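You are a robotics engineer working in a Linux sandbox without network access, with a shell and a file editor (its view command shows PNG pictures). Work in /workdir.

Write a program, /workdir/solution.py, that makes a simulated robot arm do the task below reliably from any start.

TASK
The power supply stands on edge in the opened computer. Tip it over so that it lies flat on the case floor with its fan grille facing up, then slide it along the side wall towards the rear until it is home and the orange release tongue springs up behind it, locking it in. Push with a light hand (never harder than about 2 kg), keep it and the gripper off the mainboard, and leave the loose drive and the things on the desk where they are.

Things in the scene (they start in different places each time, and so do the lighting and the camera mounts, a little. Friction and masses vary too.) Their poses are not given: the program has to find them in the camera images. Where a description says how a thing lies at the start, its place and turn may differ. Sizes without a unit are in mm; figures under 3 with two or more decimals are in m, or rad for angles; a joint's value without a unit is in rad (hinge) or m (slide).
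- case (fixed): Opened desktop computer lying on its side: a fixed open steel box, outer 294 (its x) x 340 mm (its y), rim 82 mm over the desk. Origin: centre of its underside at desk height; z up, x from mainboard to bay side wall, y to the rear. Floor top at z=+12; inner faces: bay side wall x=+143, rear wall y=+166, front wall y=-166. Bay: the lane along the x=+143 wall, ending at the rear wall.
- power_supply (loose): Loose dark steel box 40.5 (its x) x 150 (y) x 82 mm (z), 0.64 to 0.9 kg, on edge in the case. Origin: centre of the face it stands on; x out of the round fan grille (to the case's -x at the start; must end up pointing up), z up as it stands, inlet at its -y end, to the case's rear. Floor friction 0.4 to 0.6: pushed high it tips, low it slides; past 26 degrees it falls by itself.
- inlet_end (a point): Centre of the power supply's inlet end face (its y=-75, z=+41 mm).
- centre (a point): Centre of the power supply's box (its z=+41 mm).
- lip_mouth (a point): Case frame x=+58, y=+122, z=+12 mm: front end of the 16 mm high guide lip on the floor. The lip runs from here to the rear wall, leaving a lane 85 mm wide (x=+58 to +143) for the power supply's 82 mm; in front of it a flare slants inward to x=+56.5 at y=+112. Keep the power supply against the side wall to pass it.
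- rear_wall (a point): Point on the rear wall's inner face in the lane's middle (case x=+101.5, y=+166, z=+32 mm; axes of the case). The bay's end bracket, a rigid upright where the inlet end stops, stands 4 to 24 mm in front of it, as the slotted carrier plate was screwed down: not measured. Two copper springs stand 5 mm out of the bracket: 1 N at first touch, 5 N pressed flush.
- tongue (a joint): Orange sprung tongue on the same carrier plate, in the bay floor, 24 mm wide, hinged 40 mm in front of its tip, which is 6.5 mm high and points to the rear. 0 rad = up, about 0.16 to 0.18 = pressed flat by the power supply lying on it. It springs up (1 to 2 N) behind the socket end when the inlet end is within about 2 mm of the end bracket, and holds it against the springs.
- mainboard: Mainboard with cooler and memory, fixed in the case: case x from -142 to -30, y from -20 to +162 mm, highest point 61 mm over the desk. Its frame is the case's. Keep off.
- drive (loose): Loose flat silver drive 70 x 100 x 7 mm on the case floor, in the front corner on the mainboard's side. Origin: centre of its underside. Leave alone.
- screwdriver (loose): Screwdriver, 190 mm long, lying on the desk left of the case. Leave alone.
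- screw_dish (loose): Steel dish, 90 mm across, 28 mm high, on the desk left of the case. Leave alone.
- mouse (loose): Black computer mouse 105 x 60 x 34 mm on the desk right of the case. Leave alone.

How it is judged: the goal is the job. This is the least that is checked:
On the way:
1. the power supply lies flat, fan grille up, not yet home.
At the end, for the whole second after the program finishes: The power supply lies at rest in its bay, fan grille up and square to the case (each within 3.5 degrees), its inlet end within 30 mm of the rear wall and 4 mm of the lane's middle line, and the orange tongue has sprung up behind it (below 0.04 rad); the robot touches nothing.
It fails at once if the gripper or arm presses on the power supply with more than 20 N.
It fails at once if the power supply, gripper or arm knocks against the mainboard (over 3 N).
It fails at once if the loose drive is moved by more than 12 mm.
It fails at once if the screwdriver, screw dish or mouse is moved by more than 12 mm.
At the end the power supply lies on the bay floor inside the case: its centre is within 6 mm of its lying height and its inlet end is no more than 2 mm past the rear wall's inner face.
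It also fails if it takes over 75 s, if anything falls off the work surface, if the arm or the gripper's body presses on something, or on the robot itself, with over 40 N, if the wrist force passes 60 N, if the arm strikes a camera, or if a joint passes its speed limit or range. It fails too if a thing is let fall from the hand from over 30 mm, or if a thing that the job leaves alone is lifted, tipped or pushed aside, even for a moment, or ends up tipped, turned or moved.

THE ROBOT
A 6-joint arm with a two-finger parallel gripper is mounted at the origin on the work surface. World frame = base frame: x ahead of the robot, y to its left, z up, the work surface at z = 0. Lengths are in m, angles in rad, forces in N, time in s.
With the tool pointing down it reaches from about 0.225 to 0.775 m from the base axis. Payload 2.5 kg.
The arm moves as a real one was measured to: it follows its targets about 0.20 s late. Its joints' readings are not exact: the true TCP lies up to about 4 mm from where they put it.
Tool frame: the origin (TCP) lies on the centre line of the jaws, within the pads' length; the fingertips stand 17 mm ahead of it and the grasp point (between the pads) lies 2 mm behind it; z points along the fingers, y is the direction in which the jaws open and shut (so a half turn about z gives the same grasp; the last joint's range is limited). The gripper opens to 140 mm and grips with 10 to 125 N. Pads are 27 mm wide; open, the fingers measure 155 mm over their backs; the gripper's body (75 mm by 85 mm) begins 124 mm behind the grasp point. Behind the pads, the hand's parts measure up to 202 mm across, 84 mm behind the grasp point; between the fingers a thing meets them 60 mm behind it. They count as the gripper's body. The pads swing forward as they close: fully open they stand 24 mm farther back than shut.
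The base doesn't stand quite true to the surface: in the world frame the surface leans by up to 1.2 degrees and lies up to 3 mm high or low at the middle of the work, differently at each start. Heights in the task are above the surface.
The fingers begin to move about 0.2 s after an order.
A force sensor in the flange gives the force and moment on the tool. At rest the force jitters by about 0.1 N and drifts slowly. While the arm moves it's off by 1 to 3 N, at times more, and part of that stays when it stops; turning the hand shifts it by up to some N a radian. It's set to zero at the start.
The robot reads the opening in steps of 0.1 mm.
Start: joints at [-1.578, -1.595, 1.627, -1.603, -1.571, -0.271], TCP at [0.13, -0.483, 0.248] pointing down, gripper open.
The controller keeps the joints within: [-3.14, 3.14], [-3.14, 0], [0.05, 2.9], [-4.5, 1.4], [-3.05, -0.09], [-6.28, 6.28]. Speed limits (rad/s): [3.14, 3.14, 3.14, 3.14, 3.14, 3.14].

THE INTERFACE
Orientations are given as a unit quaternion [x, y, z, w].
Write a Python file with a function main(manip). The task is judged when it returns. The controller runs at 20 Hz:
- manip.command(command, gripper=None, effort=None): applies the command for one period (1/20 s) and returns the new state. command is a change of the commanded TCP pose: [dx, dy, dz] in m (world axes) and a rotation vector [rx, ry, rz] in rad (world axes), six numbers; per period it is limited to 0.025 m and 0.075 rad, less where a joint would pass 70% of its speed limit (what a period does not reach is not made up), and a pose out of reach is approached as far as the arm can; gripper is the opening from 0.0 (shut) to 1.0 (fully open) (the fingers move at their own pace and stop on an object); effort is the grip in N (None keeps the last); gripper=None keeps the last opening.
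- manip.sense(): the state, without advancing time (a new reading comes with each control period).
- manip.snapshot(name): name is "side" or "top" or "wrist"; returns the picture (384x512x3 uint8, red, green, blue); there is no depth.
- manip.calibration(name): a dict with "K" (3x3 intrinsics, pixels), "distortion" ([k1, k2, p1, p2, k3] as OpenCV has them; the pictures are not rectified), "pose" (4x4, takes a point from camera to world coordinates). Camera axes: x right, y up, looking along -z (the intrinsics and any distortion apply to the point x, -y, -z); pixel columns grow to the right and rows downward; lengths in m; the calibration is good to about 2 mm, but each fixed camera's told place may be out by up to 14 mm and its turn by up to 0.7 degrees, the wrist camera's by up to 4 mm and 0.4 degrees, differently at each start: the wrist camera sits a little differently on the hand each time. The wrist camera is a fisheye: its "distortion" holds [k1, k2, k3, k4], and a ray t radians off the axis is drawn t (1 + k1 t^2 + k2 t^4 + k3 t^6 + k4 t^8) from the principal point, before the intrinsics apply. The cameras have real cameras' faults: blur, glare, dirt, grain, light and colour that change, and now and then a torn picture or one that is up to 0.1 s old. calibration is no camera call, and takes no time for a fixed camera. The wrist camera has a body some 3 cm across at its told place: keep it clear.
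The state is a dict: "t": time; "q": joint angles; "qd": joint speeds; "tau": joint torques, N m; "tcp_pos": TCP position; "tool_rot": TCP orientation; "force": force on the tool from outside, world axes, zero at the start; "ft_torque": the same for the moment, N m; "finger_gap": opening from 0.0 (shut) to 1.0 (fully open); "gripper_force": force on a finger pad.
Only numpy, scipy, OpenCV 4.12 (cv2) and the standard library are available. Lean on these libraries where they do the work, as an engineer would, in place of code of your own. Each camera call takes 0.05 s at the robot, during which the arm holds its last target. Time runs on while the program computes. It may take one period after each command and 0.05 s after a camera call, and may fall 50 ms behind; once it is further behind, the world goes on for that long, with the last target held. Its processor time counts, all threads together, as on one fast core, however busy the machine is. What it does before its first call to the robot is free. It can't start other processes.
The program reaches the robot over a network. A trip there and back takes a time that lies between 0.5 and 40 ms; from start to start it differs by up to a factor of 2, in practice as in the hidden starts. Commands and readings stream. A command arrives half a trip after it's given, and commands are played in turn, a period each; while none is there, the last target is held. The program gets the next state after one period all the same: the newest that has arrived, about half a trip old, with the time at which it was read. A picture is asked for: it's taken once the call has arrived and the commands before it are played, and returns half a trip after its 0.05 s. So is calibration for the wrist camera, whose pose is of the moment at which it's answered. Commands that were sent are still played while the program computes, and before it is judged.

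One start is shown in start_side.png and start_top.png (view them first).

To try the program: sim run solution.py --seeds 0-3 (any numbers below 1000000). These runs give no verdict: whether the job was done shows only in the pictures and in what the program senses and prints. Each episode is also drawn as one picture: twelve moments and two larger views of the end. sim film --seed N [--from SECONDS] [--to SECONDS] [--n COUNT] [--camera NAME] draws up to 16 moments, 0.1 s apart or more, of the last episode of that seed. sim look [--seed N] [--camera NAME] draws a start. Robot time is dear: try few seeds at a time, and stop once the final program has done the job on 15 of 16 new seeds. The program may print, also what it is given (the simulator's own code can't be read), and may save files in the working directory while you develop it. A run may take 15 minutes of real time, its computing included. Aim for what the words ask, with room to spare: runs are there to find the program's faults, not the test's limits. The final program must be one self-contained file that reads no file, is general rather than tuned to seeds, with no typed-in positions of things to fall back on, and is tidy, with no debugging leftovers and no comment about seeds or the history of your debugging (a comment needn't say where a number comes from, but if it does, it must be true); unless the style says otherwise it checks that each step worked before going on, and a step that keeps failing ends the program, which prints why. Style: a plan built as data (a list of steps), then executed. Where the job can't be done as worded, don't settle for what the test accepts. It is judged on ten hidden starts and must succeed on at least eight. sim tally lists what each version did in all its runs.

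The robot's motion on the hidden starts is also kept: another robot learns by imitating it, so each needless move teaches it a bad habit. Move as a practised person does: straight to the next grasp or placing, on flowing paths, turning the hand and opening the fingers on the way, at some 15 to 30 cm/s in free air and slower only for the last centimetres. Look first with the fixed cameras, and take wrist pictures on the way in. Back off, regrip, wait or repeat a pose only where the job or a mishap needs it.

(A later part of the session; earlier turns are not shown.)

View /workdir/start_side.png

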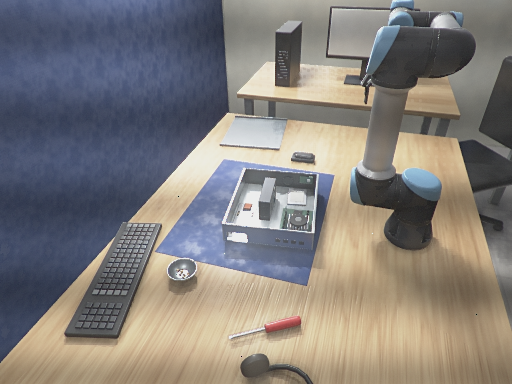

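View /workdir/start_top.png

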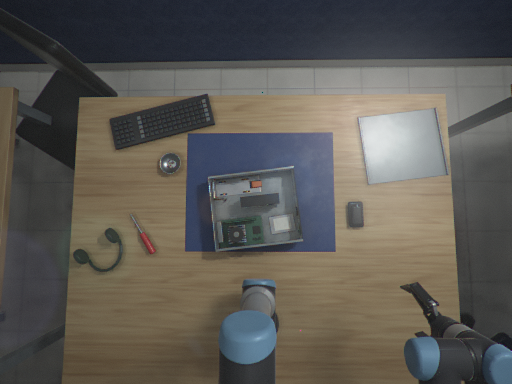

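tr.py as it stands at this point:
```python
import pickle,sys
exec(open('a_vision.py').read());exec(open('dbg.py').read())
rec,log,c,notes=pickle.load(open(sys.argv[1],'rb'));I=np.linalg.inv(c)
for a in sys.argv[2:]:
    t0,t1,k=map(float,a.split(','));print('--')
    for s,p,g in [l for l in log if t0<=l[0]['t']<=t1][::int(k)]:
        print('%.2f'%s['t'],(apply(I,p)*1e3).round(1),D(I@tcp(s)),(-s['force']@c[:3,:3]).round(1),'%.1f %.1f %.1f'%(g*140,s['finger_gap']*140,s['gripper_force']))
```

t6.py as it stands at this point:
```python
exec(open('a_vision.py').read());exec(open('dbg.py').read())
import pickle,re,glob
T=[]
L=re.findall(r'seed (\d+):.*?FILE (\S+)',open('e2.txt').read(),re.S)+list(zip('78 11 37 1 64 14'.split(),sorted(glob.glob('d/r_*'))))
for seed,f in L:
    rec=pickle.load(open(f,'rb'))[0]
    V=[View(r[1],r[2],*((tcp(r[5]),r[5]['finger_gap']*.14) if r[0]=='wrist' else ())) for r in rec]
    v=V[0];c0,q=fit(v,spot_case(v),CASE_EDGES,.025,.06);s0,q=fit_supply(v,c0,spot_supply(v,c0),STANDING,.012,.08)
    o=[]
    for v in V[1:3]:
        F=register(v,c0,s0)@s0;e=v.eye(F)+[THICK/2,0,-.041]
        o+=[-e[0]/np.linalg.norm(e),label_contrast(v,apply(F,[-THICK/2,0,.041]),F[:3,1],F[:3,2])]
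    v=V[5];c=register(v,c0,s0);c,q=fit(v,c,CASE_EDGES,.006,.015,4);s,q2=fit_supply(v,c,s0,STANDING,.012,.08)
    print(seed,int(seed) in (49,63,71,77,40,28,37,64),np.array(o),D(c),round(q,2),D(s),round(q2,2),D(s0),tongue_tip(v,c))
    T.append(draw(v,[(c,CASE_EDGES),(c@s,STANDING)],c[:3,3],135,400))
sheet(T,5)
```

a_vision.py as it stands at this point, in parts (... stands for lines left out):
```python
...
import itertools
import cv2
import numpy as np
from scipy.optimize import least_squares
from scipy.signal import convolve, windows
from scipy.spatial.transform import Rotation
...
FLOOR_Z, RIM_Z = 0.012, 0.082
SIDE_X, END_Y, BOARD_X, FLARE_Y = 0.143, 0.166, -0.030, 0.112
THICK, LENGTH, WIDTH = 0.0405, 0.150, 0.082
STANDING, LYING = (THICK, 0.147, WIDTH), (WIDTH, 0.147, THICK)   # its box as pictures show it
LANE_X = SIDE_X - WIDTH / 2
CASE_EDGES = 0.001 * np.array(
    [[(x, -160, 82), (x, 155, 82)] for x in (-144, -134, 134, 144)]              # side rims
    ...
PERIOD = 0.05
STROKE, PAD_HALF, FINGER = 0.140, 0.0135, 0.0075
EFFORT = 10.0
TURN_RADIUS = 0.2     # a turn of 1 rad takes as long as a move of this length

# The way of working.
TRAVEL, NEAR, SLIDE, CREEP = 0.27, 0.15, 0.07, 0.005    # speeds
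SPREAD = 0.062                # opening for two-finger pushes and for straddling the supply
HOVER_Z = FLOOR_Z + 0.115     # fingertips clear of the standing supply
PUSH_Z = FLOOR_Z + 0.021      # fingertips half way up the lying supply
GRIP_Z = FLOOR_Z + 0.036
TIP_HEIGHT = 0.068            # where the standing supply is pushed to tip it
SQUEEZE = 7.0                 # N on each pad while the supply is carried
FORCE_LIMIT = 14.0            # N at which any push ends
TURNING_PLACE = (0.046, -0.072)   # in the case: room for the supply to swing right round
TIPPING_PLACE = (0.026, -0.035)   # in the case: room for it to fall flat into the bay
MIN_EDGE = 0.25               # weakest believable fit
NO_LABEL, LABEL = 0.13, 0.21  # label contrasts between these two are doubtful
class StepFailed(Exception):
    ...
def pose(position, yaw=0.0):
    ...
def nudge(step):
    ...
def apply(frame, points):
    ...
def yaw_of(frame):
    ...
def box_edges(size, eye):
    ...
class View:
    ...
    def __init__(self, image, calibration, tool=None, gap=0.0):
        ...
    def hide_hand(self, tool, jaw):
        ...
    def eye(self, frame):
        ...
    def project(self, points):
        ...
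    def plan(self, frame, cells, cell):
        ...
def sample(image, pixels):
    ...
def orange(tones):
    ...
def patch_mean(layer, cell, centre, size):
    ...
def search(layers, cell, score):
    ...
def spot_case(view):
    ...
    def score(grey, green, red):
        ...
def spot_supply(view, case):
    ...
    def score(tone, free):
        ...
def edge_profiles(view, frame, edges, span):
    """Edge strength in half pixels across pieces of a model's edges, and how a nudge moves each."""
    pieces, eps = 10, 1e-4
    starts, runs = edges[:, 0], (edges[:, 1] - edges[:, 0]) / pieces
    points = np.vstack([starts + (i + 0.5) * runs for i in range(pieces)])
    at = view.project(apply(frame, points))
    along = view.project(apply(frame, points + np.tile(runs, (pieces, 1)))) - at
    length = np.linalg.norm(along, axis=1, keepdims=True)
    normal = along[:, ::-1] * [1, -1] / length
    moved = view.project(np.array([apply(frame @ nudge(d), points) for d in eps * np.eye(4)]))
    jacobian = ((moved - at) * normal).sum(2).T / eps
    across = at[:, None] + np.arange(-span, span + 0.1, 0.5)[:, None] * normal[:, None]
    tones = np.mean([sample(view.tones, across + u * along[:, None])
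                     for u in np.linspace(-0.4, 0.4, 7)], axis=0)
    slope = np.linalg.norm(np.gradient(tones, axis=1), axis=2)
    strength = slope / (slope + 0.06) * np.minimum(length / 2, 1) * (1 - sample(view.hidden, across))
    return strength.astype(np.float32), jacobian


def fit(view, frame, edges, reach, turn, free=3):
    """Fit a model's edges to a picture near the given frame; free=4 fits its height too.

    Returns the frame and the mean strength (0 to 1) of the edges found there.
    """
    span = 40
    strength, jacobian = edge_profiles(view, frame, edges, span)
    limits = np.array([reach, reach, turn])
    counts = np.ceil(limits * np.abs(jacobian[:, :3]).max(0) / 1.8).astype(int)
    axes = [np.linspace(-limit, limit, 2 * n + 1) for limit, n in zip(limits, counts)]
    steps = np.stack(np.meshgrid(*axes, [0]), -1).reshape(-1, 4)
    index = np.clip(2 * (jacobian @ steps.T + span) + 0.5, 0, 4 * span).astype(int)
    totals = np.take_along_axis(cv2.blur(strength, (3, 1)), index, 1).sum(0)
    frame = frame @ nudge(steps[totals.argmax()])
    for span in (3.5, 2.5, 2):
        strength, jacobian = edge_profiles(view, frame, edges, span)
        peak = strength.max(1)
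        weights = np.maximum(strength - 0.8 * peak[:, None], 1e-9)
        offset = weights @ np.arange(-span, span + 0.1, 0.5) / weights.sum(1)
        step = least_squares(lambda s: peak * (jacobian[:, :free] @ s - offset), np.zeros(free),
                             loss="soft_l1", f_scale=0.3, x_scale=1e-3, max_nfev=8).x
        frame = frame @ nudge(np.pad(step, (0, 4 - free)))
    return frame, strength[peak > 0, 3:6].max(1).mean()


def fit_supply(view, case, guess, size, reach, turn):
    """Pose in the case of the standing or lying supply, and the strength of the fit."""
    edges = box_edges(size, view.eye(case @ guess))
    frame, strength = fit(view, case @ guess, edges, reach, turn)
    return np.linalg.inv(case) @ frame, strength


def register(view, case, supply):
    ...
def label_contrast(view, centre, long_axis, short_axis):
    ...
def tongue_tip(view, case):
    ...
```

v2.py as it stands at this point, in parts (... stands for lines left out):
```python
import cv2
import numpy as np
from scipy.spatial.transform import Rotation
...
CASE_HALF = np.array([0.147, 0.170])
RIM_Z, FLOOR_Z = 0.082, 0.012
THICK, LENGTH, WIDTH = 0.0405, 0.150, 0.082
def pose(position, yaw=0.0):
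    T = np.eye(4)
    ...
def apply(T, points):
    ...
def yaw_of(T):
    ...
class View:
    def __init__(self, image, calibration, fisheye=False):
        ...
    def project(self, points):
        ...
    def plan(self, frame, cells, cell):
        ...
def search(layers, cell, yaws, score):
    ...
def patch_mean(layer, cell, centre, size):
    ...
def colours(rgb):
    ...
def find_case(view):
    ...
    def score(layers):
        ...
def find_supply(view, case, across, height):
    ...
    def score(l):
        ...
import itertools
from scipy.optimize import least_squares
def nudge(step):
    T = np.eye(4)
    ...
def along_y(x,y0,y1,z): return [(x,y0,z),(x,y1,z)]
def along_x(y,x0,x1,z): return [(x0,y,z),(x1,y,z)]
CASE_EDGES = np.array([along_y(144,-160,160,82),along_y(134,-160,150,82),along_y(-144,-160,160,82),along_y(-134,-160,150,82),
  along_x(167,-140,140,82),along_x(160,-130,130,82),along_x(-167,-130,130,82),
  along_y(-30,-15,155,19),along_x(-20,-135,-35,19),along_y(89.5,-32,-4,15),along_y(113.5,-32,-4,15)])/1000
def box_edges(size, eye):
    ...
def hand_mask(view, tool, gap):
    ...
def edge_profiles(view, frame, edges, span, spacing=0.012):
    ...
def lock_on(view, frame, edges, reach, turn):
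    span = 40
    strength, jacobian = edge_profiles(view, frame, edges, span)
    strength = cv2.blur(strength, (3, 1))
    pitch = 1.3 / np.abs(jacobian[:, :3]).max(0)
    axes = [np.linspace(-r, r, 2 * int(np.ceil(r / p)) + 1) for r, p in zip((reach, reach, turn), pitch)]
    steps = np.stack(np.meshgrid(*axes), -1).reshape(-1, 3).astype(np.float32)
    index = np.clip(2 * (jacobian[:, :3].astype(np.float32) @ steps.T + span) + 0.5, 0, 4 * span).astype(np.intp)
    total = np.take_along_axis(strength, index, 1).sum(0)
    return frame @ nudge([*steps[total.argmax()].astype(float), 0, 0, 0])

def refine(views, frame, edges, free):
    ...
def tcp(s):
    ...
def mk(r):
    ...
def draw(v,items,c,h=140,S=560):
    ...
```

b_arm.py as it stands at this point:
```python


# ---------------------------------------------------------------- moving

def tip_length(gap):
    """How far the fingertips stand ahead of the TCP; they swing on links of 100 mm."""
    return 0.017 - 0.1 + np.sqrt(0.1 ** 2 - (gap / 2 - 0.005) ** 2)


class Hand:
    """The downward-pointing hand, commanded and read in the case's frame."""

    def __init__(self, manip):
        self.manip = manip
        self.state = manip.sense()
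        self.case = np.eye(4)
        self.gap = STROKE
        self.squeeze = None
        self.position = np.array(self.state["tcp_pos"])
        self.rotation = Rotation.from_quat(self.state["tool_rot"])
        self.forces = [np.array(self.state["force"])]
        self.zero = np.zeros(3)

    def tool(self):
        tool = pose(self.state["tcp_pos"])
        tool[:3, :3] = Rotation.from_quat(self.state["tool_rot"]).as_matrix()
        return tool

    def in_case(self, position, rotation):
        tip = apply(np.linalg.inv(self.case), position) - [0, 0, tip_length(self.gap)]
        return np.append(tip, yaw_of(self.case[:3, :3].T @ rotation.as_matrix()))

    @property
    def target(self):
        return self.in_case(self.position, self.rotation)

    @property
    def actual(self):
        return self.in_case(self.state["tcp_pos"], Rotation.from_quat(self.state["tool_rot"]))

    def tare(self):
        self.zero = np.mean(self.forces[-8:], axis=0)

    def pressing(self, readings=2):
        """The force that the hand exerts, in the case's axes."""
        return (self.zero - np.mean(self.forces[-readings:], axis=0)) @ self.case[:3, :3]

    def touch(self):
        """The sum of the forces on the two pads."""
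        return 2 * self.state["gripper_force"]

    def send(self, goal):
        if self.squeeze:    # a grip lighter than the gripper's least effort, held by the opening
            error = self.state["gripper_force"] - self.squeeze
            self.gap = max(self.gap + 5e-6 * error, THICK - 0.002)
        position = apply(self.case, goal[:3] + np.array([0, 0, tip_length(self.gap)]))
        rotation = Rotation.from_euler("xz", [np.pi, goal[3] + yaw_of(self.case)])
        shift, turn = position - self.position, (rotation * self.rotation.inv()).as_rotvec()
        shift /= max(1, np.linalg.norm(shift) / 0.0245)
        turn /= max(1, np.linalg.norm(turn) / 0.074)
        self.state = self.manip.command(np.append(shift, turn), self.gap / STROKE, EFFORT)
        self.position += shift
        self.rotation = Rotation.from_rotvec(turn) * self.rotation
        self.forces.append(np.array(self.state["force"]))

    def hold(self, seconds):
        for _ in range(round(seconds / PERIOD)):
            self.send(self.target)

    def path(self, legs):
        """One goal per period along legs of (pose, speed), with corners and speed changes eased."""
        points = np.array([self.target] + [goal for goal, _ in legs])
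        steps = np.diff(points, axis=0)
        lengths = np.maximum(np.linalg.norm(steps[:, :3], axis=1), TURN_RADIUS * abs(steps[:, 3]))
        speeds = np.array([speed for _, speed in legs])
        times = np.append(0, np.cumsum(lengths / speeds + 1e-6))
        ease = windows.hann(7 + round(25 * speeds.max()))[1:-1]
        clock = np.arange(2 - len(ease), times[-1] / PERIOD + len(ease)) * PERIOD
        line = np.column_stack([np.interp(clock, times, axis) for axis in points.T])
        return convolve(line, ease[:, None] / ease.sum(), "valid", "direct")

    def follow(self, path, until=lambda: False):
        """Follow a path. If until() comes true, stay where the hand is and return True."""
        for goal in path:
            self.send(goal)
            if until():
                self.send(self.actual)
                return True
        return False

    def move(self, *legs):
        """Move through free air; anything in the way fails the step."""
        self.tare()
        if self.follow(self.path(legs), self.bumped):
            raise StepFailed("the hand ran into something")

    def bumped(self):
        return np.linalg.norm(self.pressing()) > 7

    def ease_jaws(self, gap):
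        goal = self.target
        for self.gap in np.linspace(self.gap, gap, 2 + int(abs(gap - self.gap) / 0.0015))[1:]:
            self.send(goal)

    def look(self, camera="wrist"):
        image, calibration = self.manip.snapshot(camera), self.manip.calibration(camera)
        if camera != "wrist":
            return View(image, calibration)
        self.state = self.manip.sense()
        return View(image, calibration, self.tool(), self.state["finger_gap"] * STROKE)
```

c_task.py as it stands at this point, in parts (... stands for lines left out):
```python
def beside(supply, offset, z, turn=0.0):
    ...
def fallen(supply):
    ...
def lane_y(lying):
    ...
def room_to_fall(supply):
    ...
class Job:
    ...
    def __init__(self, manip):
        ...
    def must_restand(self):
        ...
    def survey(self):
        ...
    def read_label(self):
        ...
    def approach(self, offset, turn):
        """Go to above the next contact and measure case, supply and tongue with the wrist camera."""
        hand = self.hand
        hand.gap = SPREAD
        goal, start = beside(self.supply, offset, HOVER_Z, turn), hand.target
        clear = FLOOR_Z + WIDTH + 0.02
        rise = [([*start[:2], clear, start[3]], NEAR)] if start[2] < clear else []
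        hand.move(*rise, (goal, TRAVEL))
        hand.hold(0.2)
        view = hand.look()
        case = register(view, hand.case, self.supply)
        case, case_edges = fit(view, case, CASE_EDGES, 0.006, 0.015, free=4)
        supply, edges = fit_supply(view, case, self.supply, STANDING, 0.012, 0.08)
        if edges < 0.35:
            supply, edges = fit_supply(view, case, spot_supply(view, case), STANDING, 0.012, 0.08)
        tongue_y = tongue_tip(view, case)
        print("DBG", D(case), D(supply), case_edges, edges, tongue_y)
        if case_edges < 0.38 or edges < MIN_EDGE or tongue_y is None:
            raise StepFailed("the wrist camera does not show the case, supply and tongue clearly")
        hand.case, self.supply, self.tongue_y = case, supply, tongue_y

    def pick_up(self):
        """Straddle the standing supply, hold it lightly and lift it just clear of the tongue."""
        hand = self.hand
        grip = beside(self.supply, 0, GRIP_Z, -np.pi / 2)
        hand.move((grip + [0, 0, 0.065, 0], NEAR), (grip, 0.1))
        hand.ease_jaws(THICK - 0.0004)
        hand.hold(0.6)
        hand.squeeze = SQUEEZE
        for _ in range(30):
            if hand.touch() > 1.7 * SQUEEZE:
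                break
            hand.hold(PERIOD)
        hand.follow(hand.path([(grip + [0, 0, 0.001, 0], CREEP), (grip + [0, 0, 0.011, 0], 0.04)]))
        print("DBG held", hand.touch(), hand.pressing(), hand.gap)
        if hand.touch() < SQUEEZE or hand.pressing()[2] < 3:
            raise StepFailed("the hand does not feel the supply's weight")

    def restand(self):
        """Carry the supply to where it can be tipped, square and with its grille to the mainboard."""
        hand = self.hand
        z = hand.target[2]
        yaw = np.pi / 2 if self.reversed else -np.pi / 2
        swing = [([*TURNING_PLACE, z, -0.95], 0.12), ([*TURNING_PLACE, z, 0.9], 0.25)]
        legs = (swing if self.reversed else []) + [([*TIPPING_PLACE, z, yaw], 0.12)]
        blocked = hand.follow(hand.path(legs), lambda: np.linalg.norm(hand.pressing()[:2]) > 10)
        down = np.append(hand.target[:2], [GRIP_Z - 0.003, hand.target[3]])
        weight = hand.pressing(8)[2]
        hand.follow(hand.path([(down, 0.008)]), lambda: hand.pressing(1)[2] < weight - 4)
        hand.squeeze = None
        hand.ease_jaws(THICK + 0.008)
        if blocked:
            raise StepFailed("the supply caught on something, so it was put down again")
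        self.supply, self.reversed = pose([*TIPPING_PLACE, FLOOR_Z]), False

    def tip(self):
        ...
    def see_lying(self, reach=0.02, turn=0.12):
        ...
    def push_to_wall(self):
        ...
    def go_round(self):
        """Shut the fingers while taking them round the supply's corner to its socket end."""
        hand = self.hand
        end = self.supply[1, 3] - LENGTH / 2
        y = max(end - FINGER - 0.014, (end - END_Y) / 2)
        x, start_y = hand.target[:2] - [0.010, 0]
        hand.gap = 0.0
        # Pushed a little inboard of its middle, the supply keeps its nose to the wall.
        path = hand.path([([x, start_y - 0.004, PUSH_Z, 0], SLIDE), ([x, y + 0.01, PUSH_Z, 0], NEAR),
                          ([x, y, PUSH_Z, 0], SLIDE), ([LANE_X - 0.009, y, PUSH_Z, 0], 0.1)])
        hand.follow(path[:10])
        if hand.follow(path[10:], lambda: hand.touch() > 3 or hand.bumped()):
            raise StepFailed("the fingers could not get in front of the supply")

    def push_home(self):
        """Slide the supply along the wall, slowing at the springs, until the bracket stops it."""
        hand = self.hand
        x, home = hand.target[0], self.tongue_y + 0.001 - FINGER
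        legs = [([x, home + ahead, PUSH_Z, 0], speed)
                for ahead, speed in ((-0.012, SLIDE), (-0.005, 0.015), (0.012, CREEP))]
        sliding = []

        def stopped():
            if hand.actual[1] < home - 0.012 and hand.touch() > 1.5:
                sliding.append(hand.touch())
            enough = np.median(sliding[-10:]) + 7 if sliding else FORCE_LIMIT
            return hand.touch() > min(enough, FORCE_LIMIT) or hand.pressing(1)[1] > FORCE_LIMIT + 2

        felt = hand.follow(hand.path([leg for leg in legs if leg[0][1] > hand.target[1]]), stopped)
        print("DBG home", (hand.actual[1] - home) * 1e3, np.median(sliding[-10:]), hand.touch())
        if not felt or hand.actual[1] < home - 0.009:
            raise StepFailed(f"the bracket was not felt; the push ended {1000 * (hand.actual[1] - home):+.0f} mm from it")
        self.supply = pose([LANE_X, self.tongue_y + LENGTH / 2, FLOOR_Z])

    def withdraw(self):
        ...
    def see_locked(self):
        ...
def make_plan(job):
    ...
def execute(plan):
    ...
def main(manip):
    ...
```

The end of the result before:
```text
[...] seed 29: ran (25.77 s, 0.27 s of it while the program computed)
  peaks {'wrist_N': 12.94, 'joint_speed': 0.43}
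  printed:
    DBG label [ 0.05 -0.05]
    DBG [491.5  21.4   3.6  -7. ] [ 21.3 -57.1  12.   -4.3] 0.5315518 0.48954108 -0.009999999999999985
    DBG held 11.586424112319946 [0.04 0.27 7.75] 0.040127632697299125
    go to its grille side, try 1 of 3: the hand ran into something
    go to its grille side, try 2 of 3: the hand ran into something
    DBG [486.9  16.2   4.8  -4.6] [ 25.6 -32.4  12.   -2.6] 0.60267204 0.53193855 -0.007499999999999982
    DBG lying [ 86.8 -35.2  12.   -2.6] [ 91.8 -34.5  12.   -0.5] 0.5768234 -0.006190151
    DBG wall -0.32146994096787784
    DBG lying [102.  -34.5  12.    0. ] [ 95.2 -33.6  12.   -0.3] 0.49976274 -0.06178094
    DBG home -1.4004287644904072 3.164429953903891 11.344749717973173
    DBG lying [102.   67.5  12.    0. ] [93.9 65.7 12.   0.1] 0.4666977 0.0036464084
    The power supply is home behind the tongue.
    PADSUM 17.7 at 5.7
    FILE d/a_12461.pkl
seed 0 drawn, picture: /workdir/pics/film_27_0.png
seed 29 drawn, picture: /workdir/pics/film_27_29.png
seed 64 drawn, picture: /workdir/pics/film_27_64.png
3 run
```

```bash
cd /workdir; python3 tr.py d/a_37148.pkl 5.4,12.6,3; python3 tr.py d/a_93783.pkl 5.7,8,2 11.5,14.5,3; python3 tr.py d/a_12461.pkl 5,10.5,3
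cat > ov.py <<'E'
import pickle,sys,re
exec(open('a_vision.py').read());exec(open('dbg.py').read())
T=[]
for seed,f in re.findall(r'seed (\d+):.*?FILE (\S+)',open(sys.argv[1]).read(),re.S):
    if sys.argv[3:] and seed not in sys.argv[3:]: continue
    rec,log,c,notes=pickle.load(open(f,'rb'));R=[]
    for i,r in enumerate(rec):
        N=[n for n in notes if n[0]==i][-2:]
        if i<3 or not N: continue
        v=View(r[1],r[2],tcp(r[5]));z=draw(v,[(n[3][0],n[2]) for n in N],apply(c,[.04,0,.05]),150,int(sys.argv[2]));cv2.putText(z,seed,(3,20),0,.7,(0,0,255),2);R.append(z)
    T+=([0*z]*5+R)[-5:]
sheet(T,5)
E
python3 ov.py a.txt 400
```

View /workdir/z.png

```text
--
5.44 [24.3  9.8 63.4] [  24.3    9.8   62.7 -100.1] [-4.6  1.7 -0.5] 45.9 52.3 0.0
5.59 [24.3  9.8 63.7] [  24.3    9.8   63.2 -100.1] [-4.5  1.7 -0.1] 41.6 47.8 0.0
5.74 [24.3  9.8 63.9] [  24.3    9.8   63.5 -100.1] [-5.1  1.7 -0.3] 40.1 43.5 0.0
5.89 [24.3  9.8 63.9] [  23.6   10.    63.6 -100.1] [ 1.4  0.8 -3.1] 40.1 40.4 7.5
6.04 [24.3  9.8 63.9] [  23.6   10.    63.6 -100.1] [ 0.9  0.8 -2.3] 40.1 40.4 7.5
6.19 [24.3  9.8 63.9] [  23.6   10.    63.6 -100.1] [ 0.9  0.8 -1.9] 40.1 40.4 7.5
6.34 [24.3  9.8 63.9] [  23.6   10.    63.6 -100.1] [ 0.8  0.7 -2. ] 40.1 40.4 7.5
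6.49 [24.3  9.8 64.6] [  23.6   10.    63.6 -100.1] [ 0.2  0.7 -0.7] 40.1 40.4 7.5
6.64 [24.3  9.8 68. ] [  23.6   10.    63.8 -100.1] [-4.   1.1  6.7] 40.1 40.4 6.7
6.79 [24.3  9.8 73.3] [  23.6    9.9   65.6 -100.1] [-4.7  1.5  9.5] 40.1 40.4 6.4
6.94 [24.3  9.8 74.9] [  23.7    9.9   69.9 -100.1] [-4.7  1.3  8.8] 40.1 40.4 6.4
7.09 [24.3  9.6 74.9] [  23.7    9.9   72.8 -100.1] [-4.4  1.3  9.1] 40.1 40.4 6.5
7.24 [25.   7.1 74.9] [  23.7    9.8   73.7 -100. ] [-4.9  0.9  9.5] 40.1 40.4 6.6
7.39 [26.8  0.4 74.9] [ 24.1   8.2  73.9 -99.1] [-4.5  0.7  8.5] 40.1 40.4 6.7
7.54 [29.2 -8.7 74.9] [ 25.4   3.4  73.9 -96.4] [-4.3 -0.3  9.1] 40.1 40.4 6.8
7.69 [ 31.6 -17.9  74.9] [ 27.5  -4.3  73.9 -92.1] [-3.3  0.   8.6] 40.1 40.4 6.9
7.84 [ 34.1 -27.1  74.9] [ 29.8 -13.2  73.9 -87.2] [-3.3 -0.2  8.5] 40.1 40.4 6.9
7.99 [ 36.6 -36.4  74.9] [ 32.3 -22.3  73.9 -82.1] [-1.6  0.5  9. ] 40.1 40.4 7.0
8.14 [ 39.  -45.6  74.9] [ 34.7 -31.5  73.9 -76.9] [-1.  -0.   8.7] 40.1 40.4 7.0
8.29 [ 41.5 -54.9  74.9] [ 37.2 -40.7  73.9 -71.8] [-1.4 -0.5  9.1] 40.1 40.4 7.0
8.44 [ 43.8 -63.7  74.9] [ 39.6 -50.   73.9 -66.6] [ 0.4 -0.1  8.9] 40.1 40.4 7.0
8.59 [ 45.4 -69.9  74.9] [ 42.  -58.9  73.9 -61.3] [ 0.6 -0.3  9.5] 40.1 40.4 7.0
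8.74 [ 46.  -71.9  74.9] [ 43.9 -66.2  73.9 -54.9] [ 1.  -0.3  8.6] 40.1 40.4 7.0
8.89 [ 46.  -72.   74.9] [ 44.9 -70.1  73.9 -46.5] [3.  0.7 8.9] 40.1 40.4 7.0
9.04 [ 46.  -72.   74.9] [ 45.3 -71.4  73.9 -36.6] [4.5 0.8 8.4] 40.1 40.4 7.0
9.19 [ 46.  -72.   74.9] [ 45.3 -71.7  73.9 -26.1] [5.1 2.2 8.9] 40.1 40.4 7.0
9.34 [ 45.3 -71.8  73.9] [ 45.4 -71.8  73.9 -15.5] [6. 2. 9.] 40.1 40.4 7.0
9.49 [ 45.3 -71.8  73.1] [ 45.  -71.7  73.3 -11.4] [7.1 3.  9. ] 40.1 40.4 7.0
9.64 [ 45.3 -71.8  71.9] [ 44.8 -71.6  72.6 -10.7] [6.6 3.5 8.7] 40.1 40.4 7.0
9.79 [ 45.3 -71.8  70.7] [ 44.7 -71.6  71.5 -10.6] [7.2 3.3 8.7] 40.1 40.4 7.0
9.94 [ 45.3 -71.8  69.5] [ 44.7 -71.6  70.4 -10.6] [7.  3.3 8.5] 40.1 40.4 7.0
10.09 [ 45.3 -71.8  68.3] [ 44.7 -71.6  69.1 -10.6] [7.1 3.3 8.3] 40.1 40.4 7.0
10.24 [ 45.3 -71.8  67.1] [ 44.7 -71.6  68.  -10.6] [7.1 3.2 8.3] 40.1 40.4 7.0
10.39 [ 45.3 -71.8  65.9] [ 44.7 -71.6  66.8 -10.6] [7.  3.2 8.7] 40.1 40.4 7.0
10.54 [ 45.3 -71.8  64.7] [ 44.7 -71.6  65.6 -10.6] [6.9 3.2 8.4] 40.1 40.4 7.0
10.69 [ 45.3 -71.8  63.5] [ 44.7 -71.6  64.4 -10.6] [6.7 3.2 8.1] 40.1 40.4 7.0
10.84 [ 45.3 -71.8  62.3] [ 44.7 -71.6  63.2 -10.6] [7.  3.3 8.4] 40.1 40.4 7.0
10.99 [ 44.7 -71.6  62.8] [ 44.8 -71.7  62.8 -10.6] [15.2  2.9 -7.4] 41.5 40.4 8.2
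11.14 [ 44.7 -71.6  62.5] [ 44.7 -71.7  62.8 -10.6] [10.4  3.9 -3.1] 45.7 40.4 7.8
--
5.74 [ 37.8 -24.   65.5] [  37.3  -23.8   64.8 -104. ] [ 8.5 -2.1 -6.8] 41.6 48.4 4.8
5.84 [ 37.8 -24.   65.6] [  37.2  -23.8   65.  -104. ] [ 9.1 -2.2 -5.6] 40.1 45.4 4.9
5.94 [ 37.8 -24.   65.6] [  37.2  -23.8   65.2 -104. ] [ 8.3 -2.2 -4.9] 40.1 42.6 4.6
6.04 [ 37.8 -24.   65.6] [  37.2  -23.8   65.3 -104. ] [ 3.5 -1.2  0.1] 40.1 40.7 10.1
6.14 [ 37.8 -24.   65.6] [  37.2  -23.8   65.3 -104. ] [ 3.4 -1.3  0.4] 40.1 40.7 10.1
6.24 [ 37.8 -24.   65.6] [  37.2  -23.8   65.3 -104. ] [ 3.4 -1.3  0.6] 40.1 40.7 10.1
6.34 [ 37.8 -24.   65.6] [  37.2  -23.8   65.3 -104. ] [ 3.3 -1.5  0.7] 40.1 40.7 10.0
6.44 [ 37.8 -24.   65.6] [  37.2  -23.8   65.3 -104. ] [ 3.1 -1.4  0.9] 40.1 40.7 10.0
6.54 [ 37.8 -24.   65.8] [  37.2  -23.8   65.3 -104. ] [ 3.1 -1.6  0.9] 40.1 40.7 10.0
6.64 [ 37.8 -24.   66.3] [  37.2  -23.8   65.3 -104. ] [ 2.9 -1.4  2.2] 40.2 40.7 10.0
6.74 [ 37.8 -24.   68.1] [  37.2  -23.8   65.4 -104. ] [ 1.5 -1.5  4.9] 40.2 40.7 10.2
6.84 [ 37.8 -24.   71.6] [  37.1  -23.8   65.9 -104. ] [ 1.  -1.3  6.2] 40.2 40.4 6.9
6.94 [ 37.8 -24.   75.1] [  37.1  -23.9   67.4 -104. ] [-0.1  0.1  8. ] 40.2 40.4 5.1
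7.04 [ 37.8 -24.   76.5] [  37.2  -23.9   70.2 -104. ] [-0.1 -0.2  7.7] 40.2 40.4 4.7
7.14 [ 37.8 -24.   76.6] [  37.2  -23.9   73.  -104. ] [ 0.5 -0.9  6.9] 40.2 40.4 4.3
7.24 [ 37.8 -24.1  76.6] [  37.3  -23.9   74.8 -104. ] [ 0.3 -0.8  6.4] 40.2 40.4 4.1
7.34 [ 37.9 -24.8  76.6] [  37.3  -23.9   75.5 -104. ] [ 0.2 -0.4  7. ] 40.1 40.4 4.4
7.44 [ 38.3 -26.6  76.6] [  37.3  -24.1   75.8 -103.8] [ 0.  -1.   7.4] 40.1 40.4 4.8
7.54 [ 38.9 -29.5  76.6] [  37.4  -24.8   75.9 -103.1] [-0.2 -0.9  8.2] 40.1 40.4 5.2
7.64 [ 39.7 -33.   76.6] [  37.7  -26.4   75.9 -101.6] [ 0.4 -0.9  8.4] 40.1 40.2 5.6
7.74 [ 40.4 -36.7  76.6] [ 38.3 -28.9  75.9 -99.2] [ 0.  -1.4  8.3] 40.1 40.2 5.9
7.84 [ 41.2 -40.3  76.6] [ 39.  -32.   76.  -96.3] [-0.5 -0.7  8.3] 40.0 40.2 6.2
7.94 [ 42.  -43.9  76.6] [ 39.7 -35.4  76.  -93. ] [-0.1 -1.3  7.7] 40.0 40.2 6.4
--
11.54 [ 29.  -39.5  76.6] [ 31.4 -44.1  76.5  85.1] [-3.8  2.5  4.3] 40.1 40.2 7.3
11.69 [ 28.8 -39.3  76.6] [ 29.9 -41.1  76.5  88.2] [-4.2  2.9  3.6] 40.1 40.2 7.4
11.84 [ 28.8 -39.3  76.2] [ 29.2 -39.9  76.5  89.5] [-3.9  3.6  3.1] 40.1 40.2 7.4
11.99 [ 28.8 -39.3  75. ] [ 29.1 -39.6  76.5  89.9] [-2.9  3.7 -1.3] 40.1 40.2 7.9
12.14 [ 29.1 -39.6  76.2] [ 29.3 -39.7  76.3  89.9] [-1.8  3.4 -5. ] 42.9 40.2 8.7
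12.29 [ 29.1 -39.6  75.9] [ 29.3 -39.7  76.3  89.9] [-1.7  2.6  0.5] 47.1 40.8 0.2
12.44 [ 29.1 -39.6  76.1] [ 29.2 -39.6  76.   89.9] [-1.3  1.8  0.3] 62.0 44.8 0.0
12.59 [ 29.1 -39.6  81.2] [ 29.1 -39.6  76.   89.9] [-1.5  1.6  0.4] 62.0 49.3 0.0
12.74 [ 29.1 -39.6  95.6] [ 29.  -39.6  78.9  89.9] [-1.9  1.7  1.7] 62.0 62.0 0.0
12.89 [ 28.4 -39.6 114.6] [ 29.  -39.6  88.6  89.8] [-1.9  1.1  1.9] 62.0 62.0 0.0
13.04 [ 25.6 -39.6 127.1] [ 28.9 -39.6 104.6  89.1] [-1.7  0.9  0.9] 62.0 62.0 0.0
13.19 [ 20.4 -39.5 131.7] [ 27.1 -39.6 119.5  85.5] [-1.8  2.2  0.5] 62.0 62.0 0.0
13.34 [ 14.5 -39.5 133.4] [ 23.1 -39.6 128.   77.9] [-1.7  0.6  0.4] 62.0 62.0 0.0
13.49 [  8.5 -39.5 135.1] [ 17.7 -39.5 131.8  67.6] [-0.8  2.1  1.9] 62.0 62.0 0.0
13.64 [  2.5 -39.4 136.8] [ 11.8 -39.5 134.   56.3] [-0.9  1.4  1.4] 62.0 62.0 0.0
13.79 [ -3.4 -39.4 138.5] [  5.9 -39.4 135.8  44.8] [-0.6  1.3  0.5] 62.0 62.0 0.0
13.94 [ -9.4 -39.3 140.1] [ -0.1 -39.4 137.6  33.2] [-0.7  1.2  1.6] 62.0 62.0 0.0
14.09 [-14.2 -39.3 141.5] [ -6.  -39.4 139.2  21.7] [0.1 2.2 0.6] 62.0 62.0 0.0
14.24 [-16.7 -39.3 142.2] [-11.3 -39.3 140.7  11.4] [-0.7  1.6  0.5] 62.0 62.0 0.0
14.39 [-17.1 -39.3 142.3] [-14.9 -39.3 141.8   4.4] [-0.2  1.1  0.9] 62.0 62.0 0.0
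--
5.03 [ 23.1 -52.4  61.6] [ 23.  -52.3  61.1 -96.8] [-1.9  2.5 -0.6] 51.8 57.8 0.0
5.17 [ 23.1 -52.4  62. ] [ 23.1 -52.4  61.4 -96.8] [-1.7  2.5 -0.3] 47.4 53.5 0.0
5.33 [ 23.1 -52.4  62.4] [ 23.1 -52.4  61.8 -96.8] [-1.7  2.4 -0. ] 43.0 49.2 0.0
5.47 [ 23.1 -52.4  62.7] [ 23.1 -52.4  62.2 -96.8] [-1.6  2.   0.2] 40.1 44.7 0.0
5.62 [ 23.1 -52.4  62.7] [ 22.8 -52.3  62.5 -96.8] [ 1.8  2.1 -1.5] 40.1 40.5 6.3
5.78 [ 23.1 -52.4  62.7] [ 22.8 -52.3  62.5 -96.8] [-0.1  2.5  0.4] 40.1 40.4 8.8
5.92 [ 23.1 -52.4  62.7] [ 22.8 -52.3  62.5 -96.8] [-0.2  2.3  0.7] 40.1 40.4 8.8
6.08 [ 23.1 -52.4  62.7] [ 22.8 -52.3  62.5 -96.8] [-0.2  2.4  0.7] 40.1 40.4 8.8
6.22 [ 23.1 -52.4  63. ] [ 22.8 -52.3  62.5 -96.8] [-0.5  2.6  1.5] 40.1 40.4 8.8
6.38 [ 23.1 -52.4  65.2] [ 22.7 -52.3  62.6 -96.8] [-1.9  2.5  6.2] 40.2 40.4 7.6
6.53 [ 23.1 -52.4  70.6] [ 22.5 -52.2  63.8 -96.8] [-1.4  2.8  8.3] 40.2 40.4 6.0
6.67 [ 23.1 -52.4  73.6] [ 22.5 -52.2  67.8 -96.8] [-1.6  2.6  8.3] 40.1 40.4 5.9
6.83 [ 23.1 -52.2  73.7] [ 22.6 -52.2  71.3 -96.8] [-1.8  2.5  7.9] 40.1 40.4 5.8
6.97 [ 24.4 -47.   73.7] [ 22.6 -52.   72.6 -96.8] [-1.7  3.   8.2] 40.1 40.4 6.1
7.12 [ 27.5 -35.2  73.7] [ 23.5 -48.5  72.9 -96.1] [-1.1  3.2  8.2] 40.1 40.4 6.3
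7.28 [ 28.7 -30.6  73.7] [ 25.8 -39.9  73.  -94.4] [-1.5  2.4  7.9] 40.1 40.4 6.6
7.42 [ 28.7 -30.5  73.5] [ 27.4 -33.3  73.  -93.1] [-1.5  1.9  8. ] 40.1 40.4 6.7
7.58 [ 28.7 -30.5  72.5] [ 28.  -31.1  72.9 -92.6] [-1.6  2.5  7.5] 40.1 40.4 6.8
7.72 [ 28.7 -30.5  71.3] [ 28.1 -30.5  72.2 -92.5] [-0.9  3.   7.7] 40.1 40.4 6.9
7.88 [ 28.7 -30.5  70.1] [ 28.2 -30.4  71.1 -92.5] [-1.3  2.4  7.8] 40.1 40.4 6.9
8.03 [ 28.7 -30.5  68.9] [ 28.2 -30.4  70.  -92.5] [-1.3  2.5  7.5] 40.1 40.4 7.0
8.18 [ 28.7 -30.5  67.7] [ 28.2 -30.4  68.8 -92.5] [-1.2  2.3  7.5] 40.1 40.4 7.0
8.32 [ 28.7 -30.5  66.5] [ 28.1 -30.4  67.6 -92.5] [-1.3  2.5  7.5] 40.1 40.4 7.0
8.47 [ 28.7 -30.5  65.3] [ 28.2 -30.4  66.4 -92.5] [-1.3  1.3  6.9] 40.1 40.4 7.1
8.62 [ 28.7 -30.5  64.1] [ 28.3 -30.3  65.3 -92.5] [-1.4  0.7  5.6] 40.1 40.4 7.2
8.78 [ 28.7 -30.5  62.9] [ 28.3 -30.3  64.2 -92.5] [ 1.6  0.1 -2.8] 40.1 40.4 7.8
8.93 [ 28.3 -30.3  64. ] [ 28.4 -30.3  64.  -92.5] [ 4.1  0.6 -8.5] 42.9 40.4 8.3
9.07 [ 28.3 -30.3  63.6] [ 28.4 -30.3  64.  -92.5] [-1.6  2.4 -0.3] 47.1 41.3 0.0
9.22 [ 28.3 -30.3  63.8] [ 28.4 -30.3  63.7 -92.5] [-1.5  1.9 -0.3] 62.0 45.4 0.0
9.38 [ 28.3 -30.3  68.9] [ 28.3 -30.3  63.9 -92.5] [-1.4  1.9 -0.1] 62.0 52.6 0.0
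9.53 [ 28.3 -30.3  83.4] [ 28.2 -30.3  67.3 -92.5] [-1.1  1.9  1.1] 62.0 62.0 0.0
9.68 [ 28.2 -30.3  67.7] [ 28.8 -30.4  73.8 -92.5] [-1.7  2.3 -1. ] 62.0 62.0 0.0
9.82 [ 28.2 -30.3  72.7] [ 28.2 -30.3  69.8 -92.5] [-1.7  2.   0. ] 62.0 62.0 0.0
9.97 [ 28.2 -30.3  87.2] [ 28.1 -30.2  71.6 -92.5] [-1.5  1.9  0.6] 62.0 62.0 0.0
10.12 [ 27.9 -30.2 107.2] [ 28.2 -30.3  82.  -92.5] [-2.3  1.7  0.8] 62.0 62.0 0.0
10.28 [ 25.7 -30.2 122. ] [ 28.1 -30.3  98.8 -91.9] [-2.3  1.9  0.2] 62.0 62.0 0.0
10.43 [ 21.1 -30.  128.1] [ 26.7 -30.3 114.7 -88.8] [-2.1  1.5 -0.5] 62.0 62.0 0.0
```

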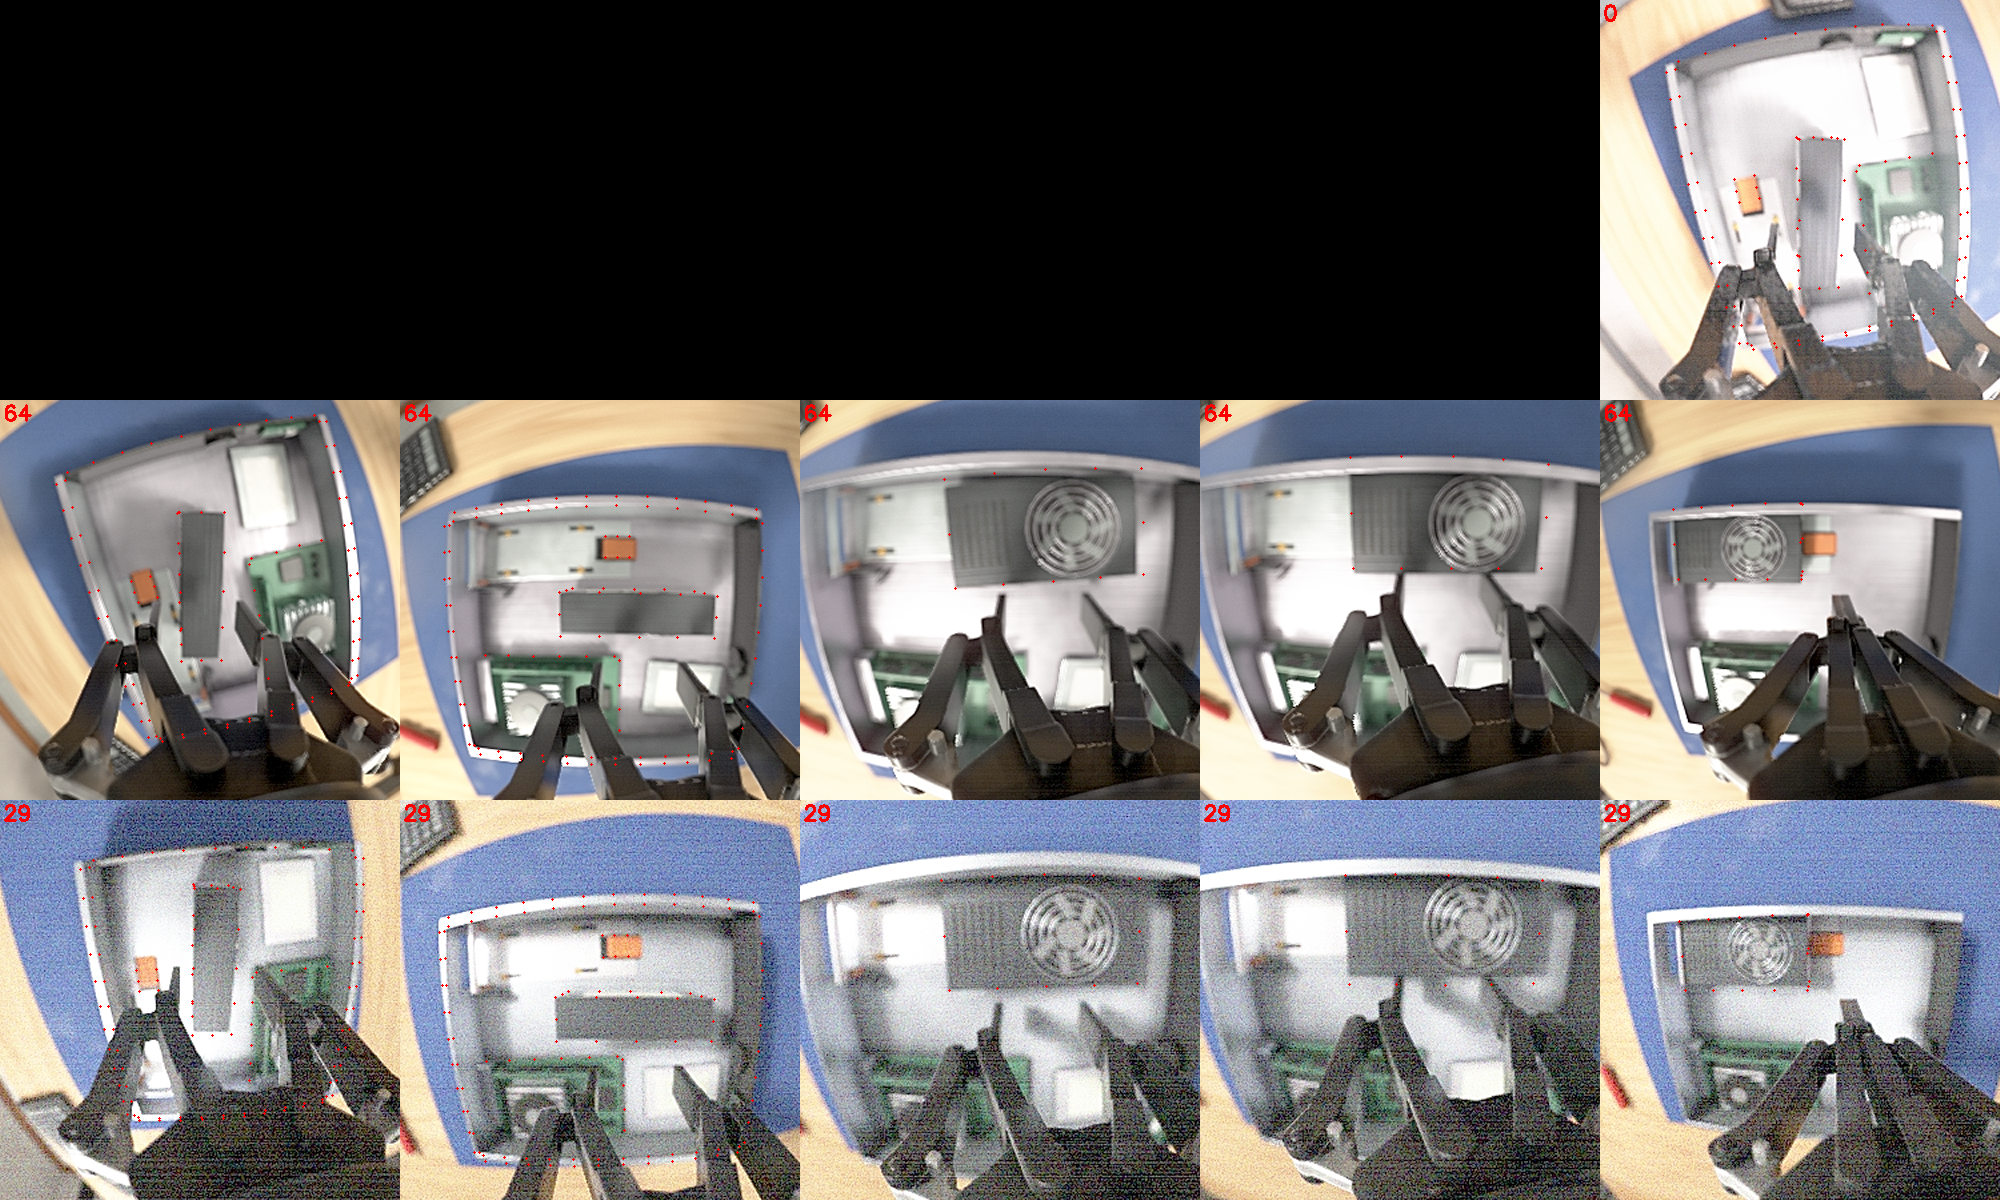

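```bash
cd /workdir; python3 - <<'E'
s=open('a_vision.py').read()
s=s.replace("def fit(view, frame, edges, reach, turn, free=3):","def fit(view, frame, edges, reach, turn, rise=0.0):")
s=s.replace("Fit a model's edges to a picture near the given frame; free=4 fits its height too.","Fit a model's edges to a picture, within a shift, turn and rise of the given frame.")
s=s.replace("    span = 40\n","    span, free = 40, 4 if rise else 3\n").replace("[reach, reach, turn])","[reach, reach, turn, rise])").replace("np.abs(jacobian[:, :3]).max(0)","np.abs(jacobian).max(0)").replace("np.meshgrid(*axes, [0])","np.meshgrid(*axes)")
s=s.replace("np.linspace(-0.4, 0.4, 7)","np.linspace(-0.45, 0.45, 10)")
s=s.replace('''    edges = box_edges(size, view.eye(case @ guess))
''','''    edges = box_edges(size, view.eye(case @ guess))
    edges = edges[apply(guess, edges.mean(1))[:, 0] < SIDE_X - 0.018]   # the rim may hide the others
''')
open('a_vision.py','w').write(s)
s=open('b_arm.py').read()
a=s.index("    def move(");b=s.index("    def look(")
s=s[:a]+'''    def move(self, *legs):
        """Move along legs of (pose, speed); a jolt on the wrist fails the step."""
        first = len(self.forces)

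        def jolted():   # only a sudden change counts, because the reading drifts as the hand turns
            recent = np.array(self.forces[first:][-6:])
            return len(recent) == 6 and np.linalg.norm(recent[4:].mean(0) - recent[:3].mean(0)) > 9

        if self.follow(self.path(legs), jolted):
            raise StepFailed("the hand ran into something")

'''+s[b:]
open('b_arm.py','w').write(s)
s=open('c_task.py').read()
s=s.replace("CASE_EDGES, 0.006, 0.015, free=4)","CASE_EDGES, 0.008, 0.04, 0.01)")
s=s.replace("        hand.case, self.supply, self.tongue_y = case, supply, tongue_y\n","        hand.case, self.supply, self.tongue_y = case, supply, tongue_y\n        hand.tare()\n")
a=s.index("        hand.ease_jaws(THICK - 0.0004)");b=s.index('        print("DBG held"')
s=s[:a]+'''        # The hand creeps up as it closes, so that the supply settles between the pads without jamming.
        for hand.gap in np.linspace(SPREAD, THICK + 0.009, 6):
            hand.send(grip)
        for play in np.append(np.geomspace(0.008, 0.001, 8), np.linspace(0.0008, -0.0004, 14)):
            if hand.touch() < 2 * SQUEEZE:
                hand.gap = THICK + play
            grip[2] += 0.002 * PERIOD
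            hand.send(grip)
        hand.squeeze = SQUEEZE
        for _ in range(40):
            if hand.touch() > 1.6 * SQUEEZE:
                break
            hand.send(grip)
        hand.follow(hand.path([(grip + [0, 0, 0.001, 0], CREEP), (grip + [0, 0, LIFT, 0], 0.04)]))
'''+s[b:]
a=s.index("        legs = (swing if");b=s.index("        self.supply, self.reversed = pose")
s=s[:a]+'''        hand.move(*(swing if self.reversed else []), ([*TIPPING_PLACE, z, yaw], 0.12))
        weight = hand.pressing(4)[2]
        down = [([*TIPPING_PLACE, z - LIFT + 0.003, yaw], 0.012), ([*TIPPING_PLACE, GRIP_Z - 0.003, yaw], 0.004)]
        hand.squeeze = 0.85 * SQUEEZE
        landed = hand.follow(hand.path(down), lambda: hand.pressing(1)[2] < weight - 4)
        print("DBG landed", (hand.actual[2] - GRIP_Z) * 1e3)
        if not landed:
            raise StepFailed("the supply was not felt to touch the floor")
        hand.squeeze, rest = None, hand.target
        for hand.gap in np.linspace(THICK + 0.002, THICK + 0.008, 4):
            hand.send(rest)
'''+s[b:]
s=s.replace("lambda: hand.touch() > 3 or hand.bumped()","lambda: hand.touch() > 6")
s=s.replace("self.tongue_y + 0.001 - FINGER","self.tongue_y - FINGER")
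open('c_task.py','w').write(s)
E
sed -i 's/^TIP_HEIGHT = /LIFT = 0.010                  # the carried supply just clears the tongue\nTIP_HEIGHT = /' a_vision.py
cat > t7.py <<'E'
exec(open('a_vision.py').read());exec(open('dbg.py').read())
import pickle,re,glob,sys,time
rng=np.random.default_rng(0)
for f in sum([sorted(glob.glob(a)) for a in sys.argv[1:]],[]):
    rec,log,cf,notes=pickle.load(open(f,'rb'))
    c0=notes[0][3][0];s0=np.linalg.inv(c0)@notes[1][3][0]
    r=rec[5 if 'e2' in f else [n[0] for n in notes if n[0]>2 and len(n[2])==11][0]];v=View(r[1],r[2],tcp(r[5]),r[5]['finger_gap']*.14);O=[];t=time.process_time()
    for k in range(8):
        c=c0@nudge(rng.uniform(-1,1,4)*[.008,.008,.012,.004]);s=s0@nudge(rng.uniform(-1,1,4)*[.003,.003,.02,0])
        c=register(v,c,s);c,q=fit(v,c,CASE_EDGES,.008,.04,.01);s,q2=fit_supply(v,c,s,STANDING,.012,.08);O.append([*D(c),*D(s)[[0,1,3]],q,q2])
    print(f[2:-4].ljust(9),np.median(O,0),np.ptp(O,axis=0)[:7].round(1),round((time.process_time()-t)/8,2))
E
OMP_NUM_THREADS=1 python3 t7.py 'd/e2_*' 'd/a_*'
```

```text
e2_12461  [487.2   17.2    4.2   -4.4   19.55 -54.1   -7.45   0.6    0.59] [0.4 0.1 0.5 0.2 0.2 0.1 0.2] 0.04
e2_23210  [438.7   60.7    5.7   -3.5   18.8   -9.7   -3.3    0.61   0.52] [0.  0.  0.1 0.  0.  0.  0. ] 0.05
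e2_25455  [420.5   27.2   14.7    2.7   22.2  -21.    -5.5    0.57   0.45] [0.8 0.6 2.2 0.1 0.6 1.  0.1] 0.05
e2_2920   [510.4  -21.7    3.2  -10.4   28.2  -13.5    8.5    0.53   0.52] [0.1 0.1 0.1 0.  0.1 0.  0. ] 0.05
e2_3098   [522.75  35.95  -0.75  -9.1    9.5  -28.7  -18.     0.61   0.63] [0.1 0.6 0.8 0.1 0.2 0.5 0.2] 0.04
e2_31877  [ 443.8  -101.8     1.9    -3.8    21.6   -20.5   -11.9     0.73    0.63] [0.  0.1 0.  0.  0.  0.  0. ] 0.04
e2_4579   [489.3  166.6    0.6   -2.4   22.5  -15.1   -1.2    0.61   0.58] [0. 0. 0. 0. 0. 0. 0.] 0.04
e2_58057  [610.4  -35.8   -2.6   10.4   16.75  -7.25   5.1    0.61   0.62] [0.2 0.1 0.5 0.1 0.9 0.1 0.5] 0.04
e2_86292  [454.8  -72.9    4.75   0.5   28.3   -2.95  -8.     0.47   0.46] [1.5 4.5 5.8 0.3 2.6 6.1 0.9] 0.04
e2_86686  [450.3   58.6    4.    -9.4    7.1  -10.5    1.     0.54   0.49] [0.  0.  0.1 0.  0.  0.1 0. ] 0.05
e2_94737  [510.4   35.95   0.9    3.3   24.65  -9.1  -28.7    0.52   0.38] [0.2 0.6 1.1 0.1 0.5 0.4 0.1] 0.04
e2_9717   [556.1  118.3    4.3    0.9   34.3  -24.8  -10.     0.55   0.58] [0.3 0.1 0.9 0.  1.2 0.2 0.6] 0.05
a_12461   [489.5   18.5    6.65  -4.75  21.45 -56.1   -7.3    0.58   0.45] [ 4.9 37.2  1.7  2.1  4.8  7.5  2.1] 0.05
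a_37148   [584.5  -65.4    4.8  -10.7   24.3    9.8  -10.1    0.55   0.43] [0.1 0.  0.  0.  0.  0.  0. ] 0.05
a_93783   [547.1   11.9   -0.9  -10.    35.   -19.7  -14.     0.63   0.55] [0.  0.  0.  0.  0.1 0.  0. ] 0.05
```

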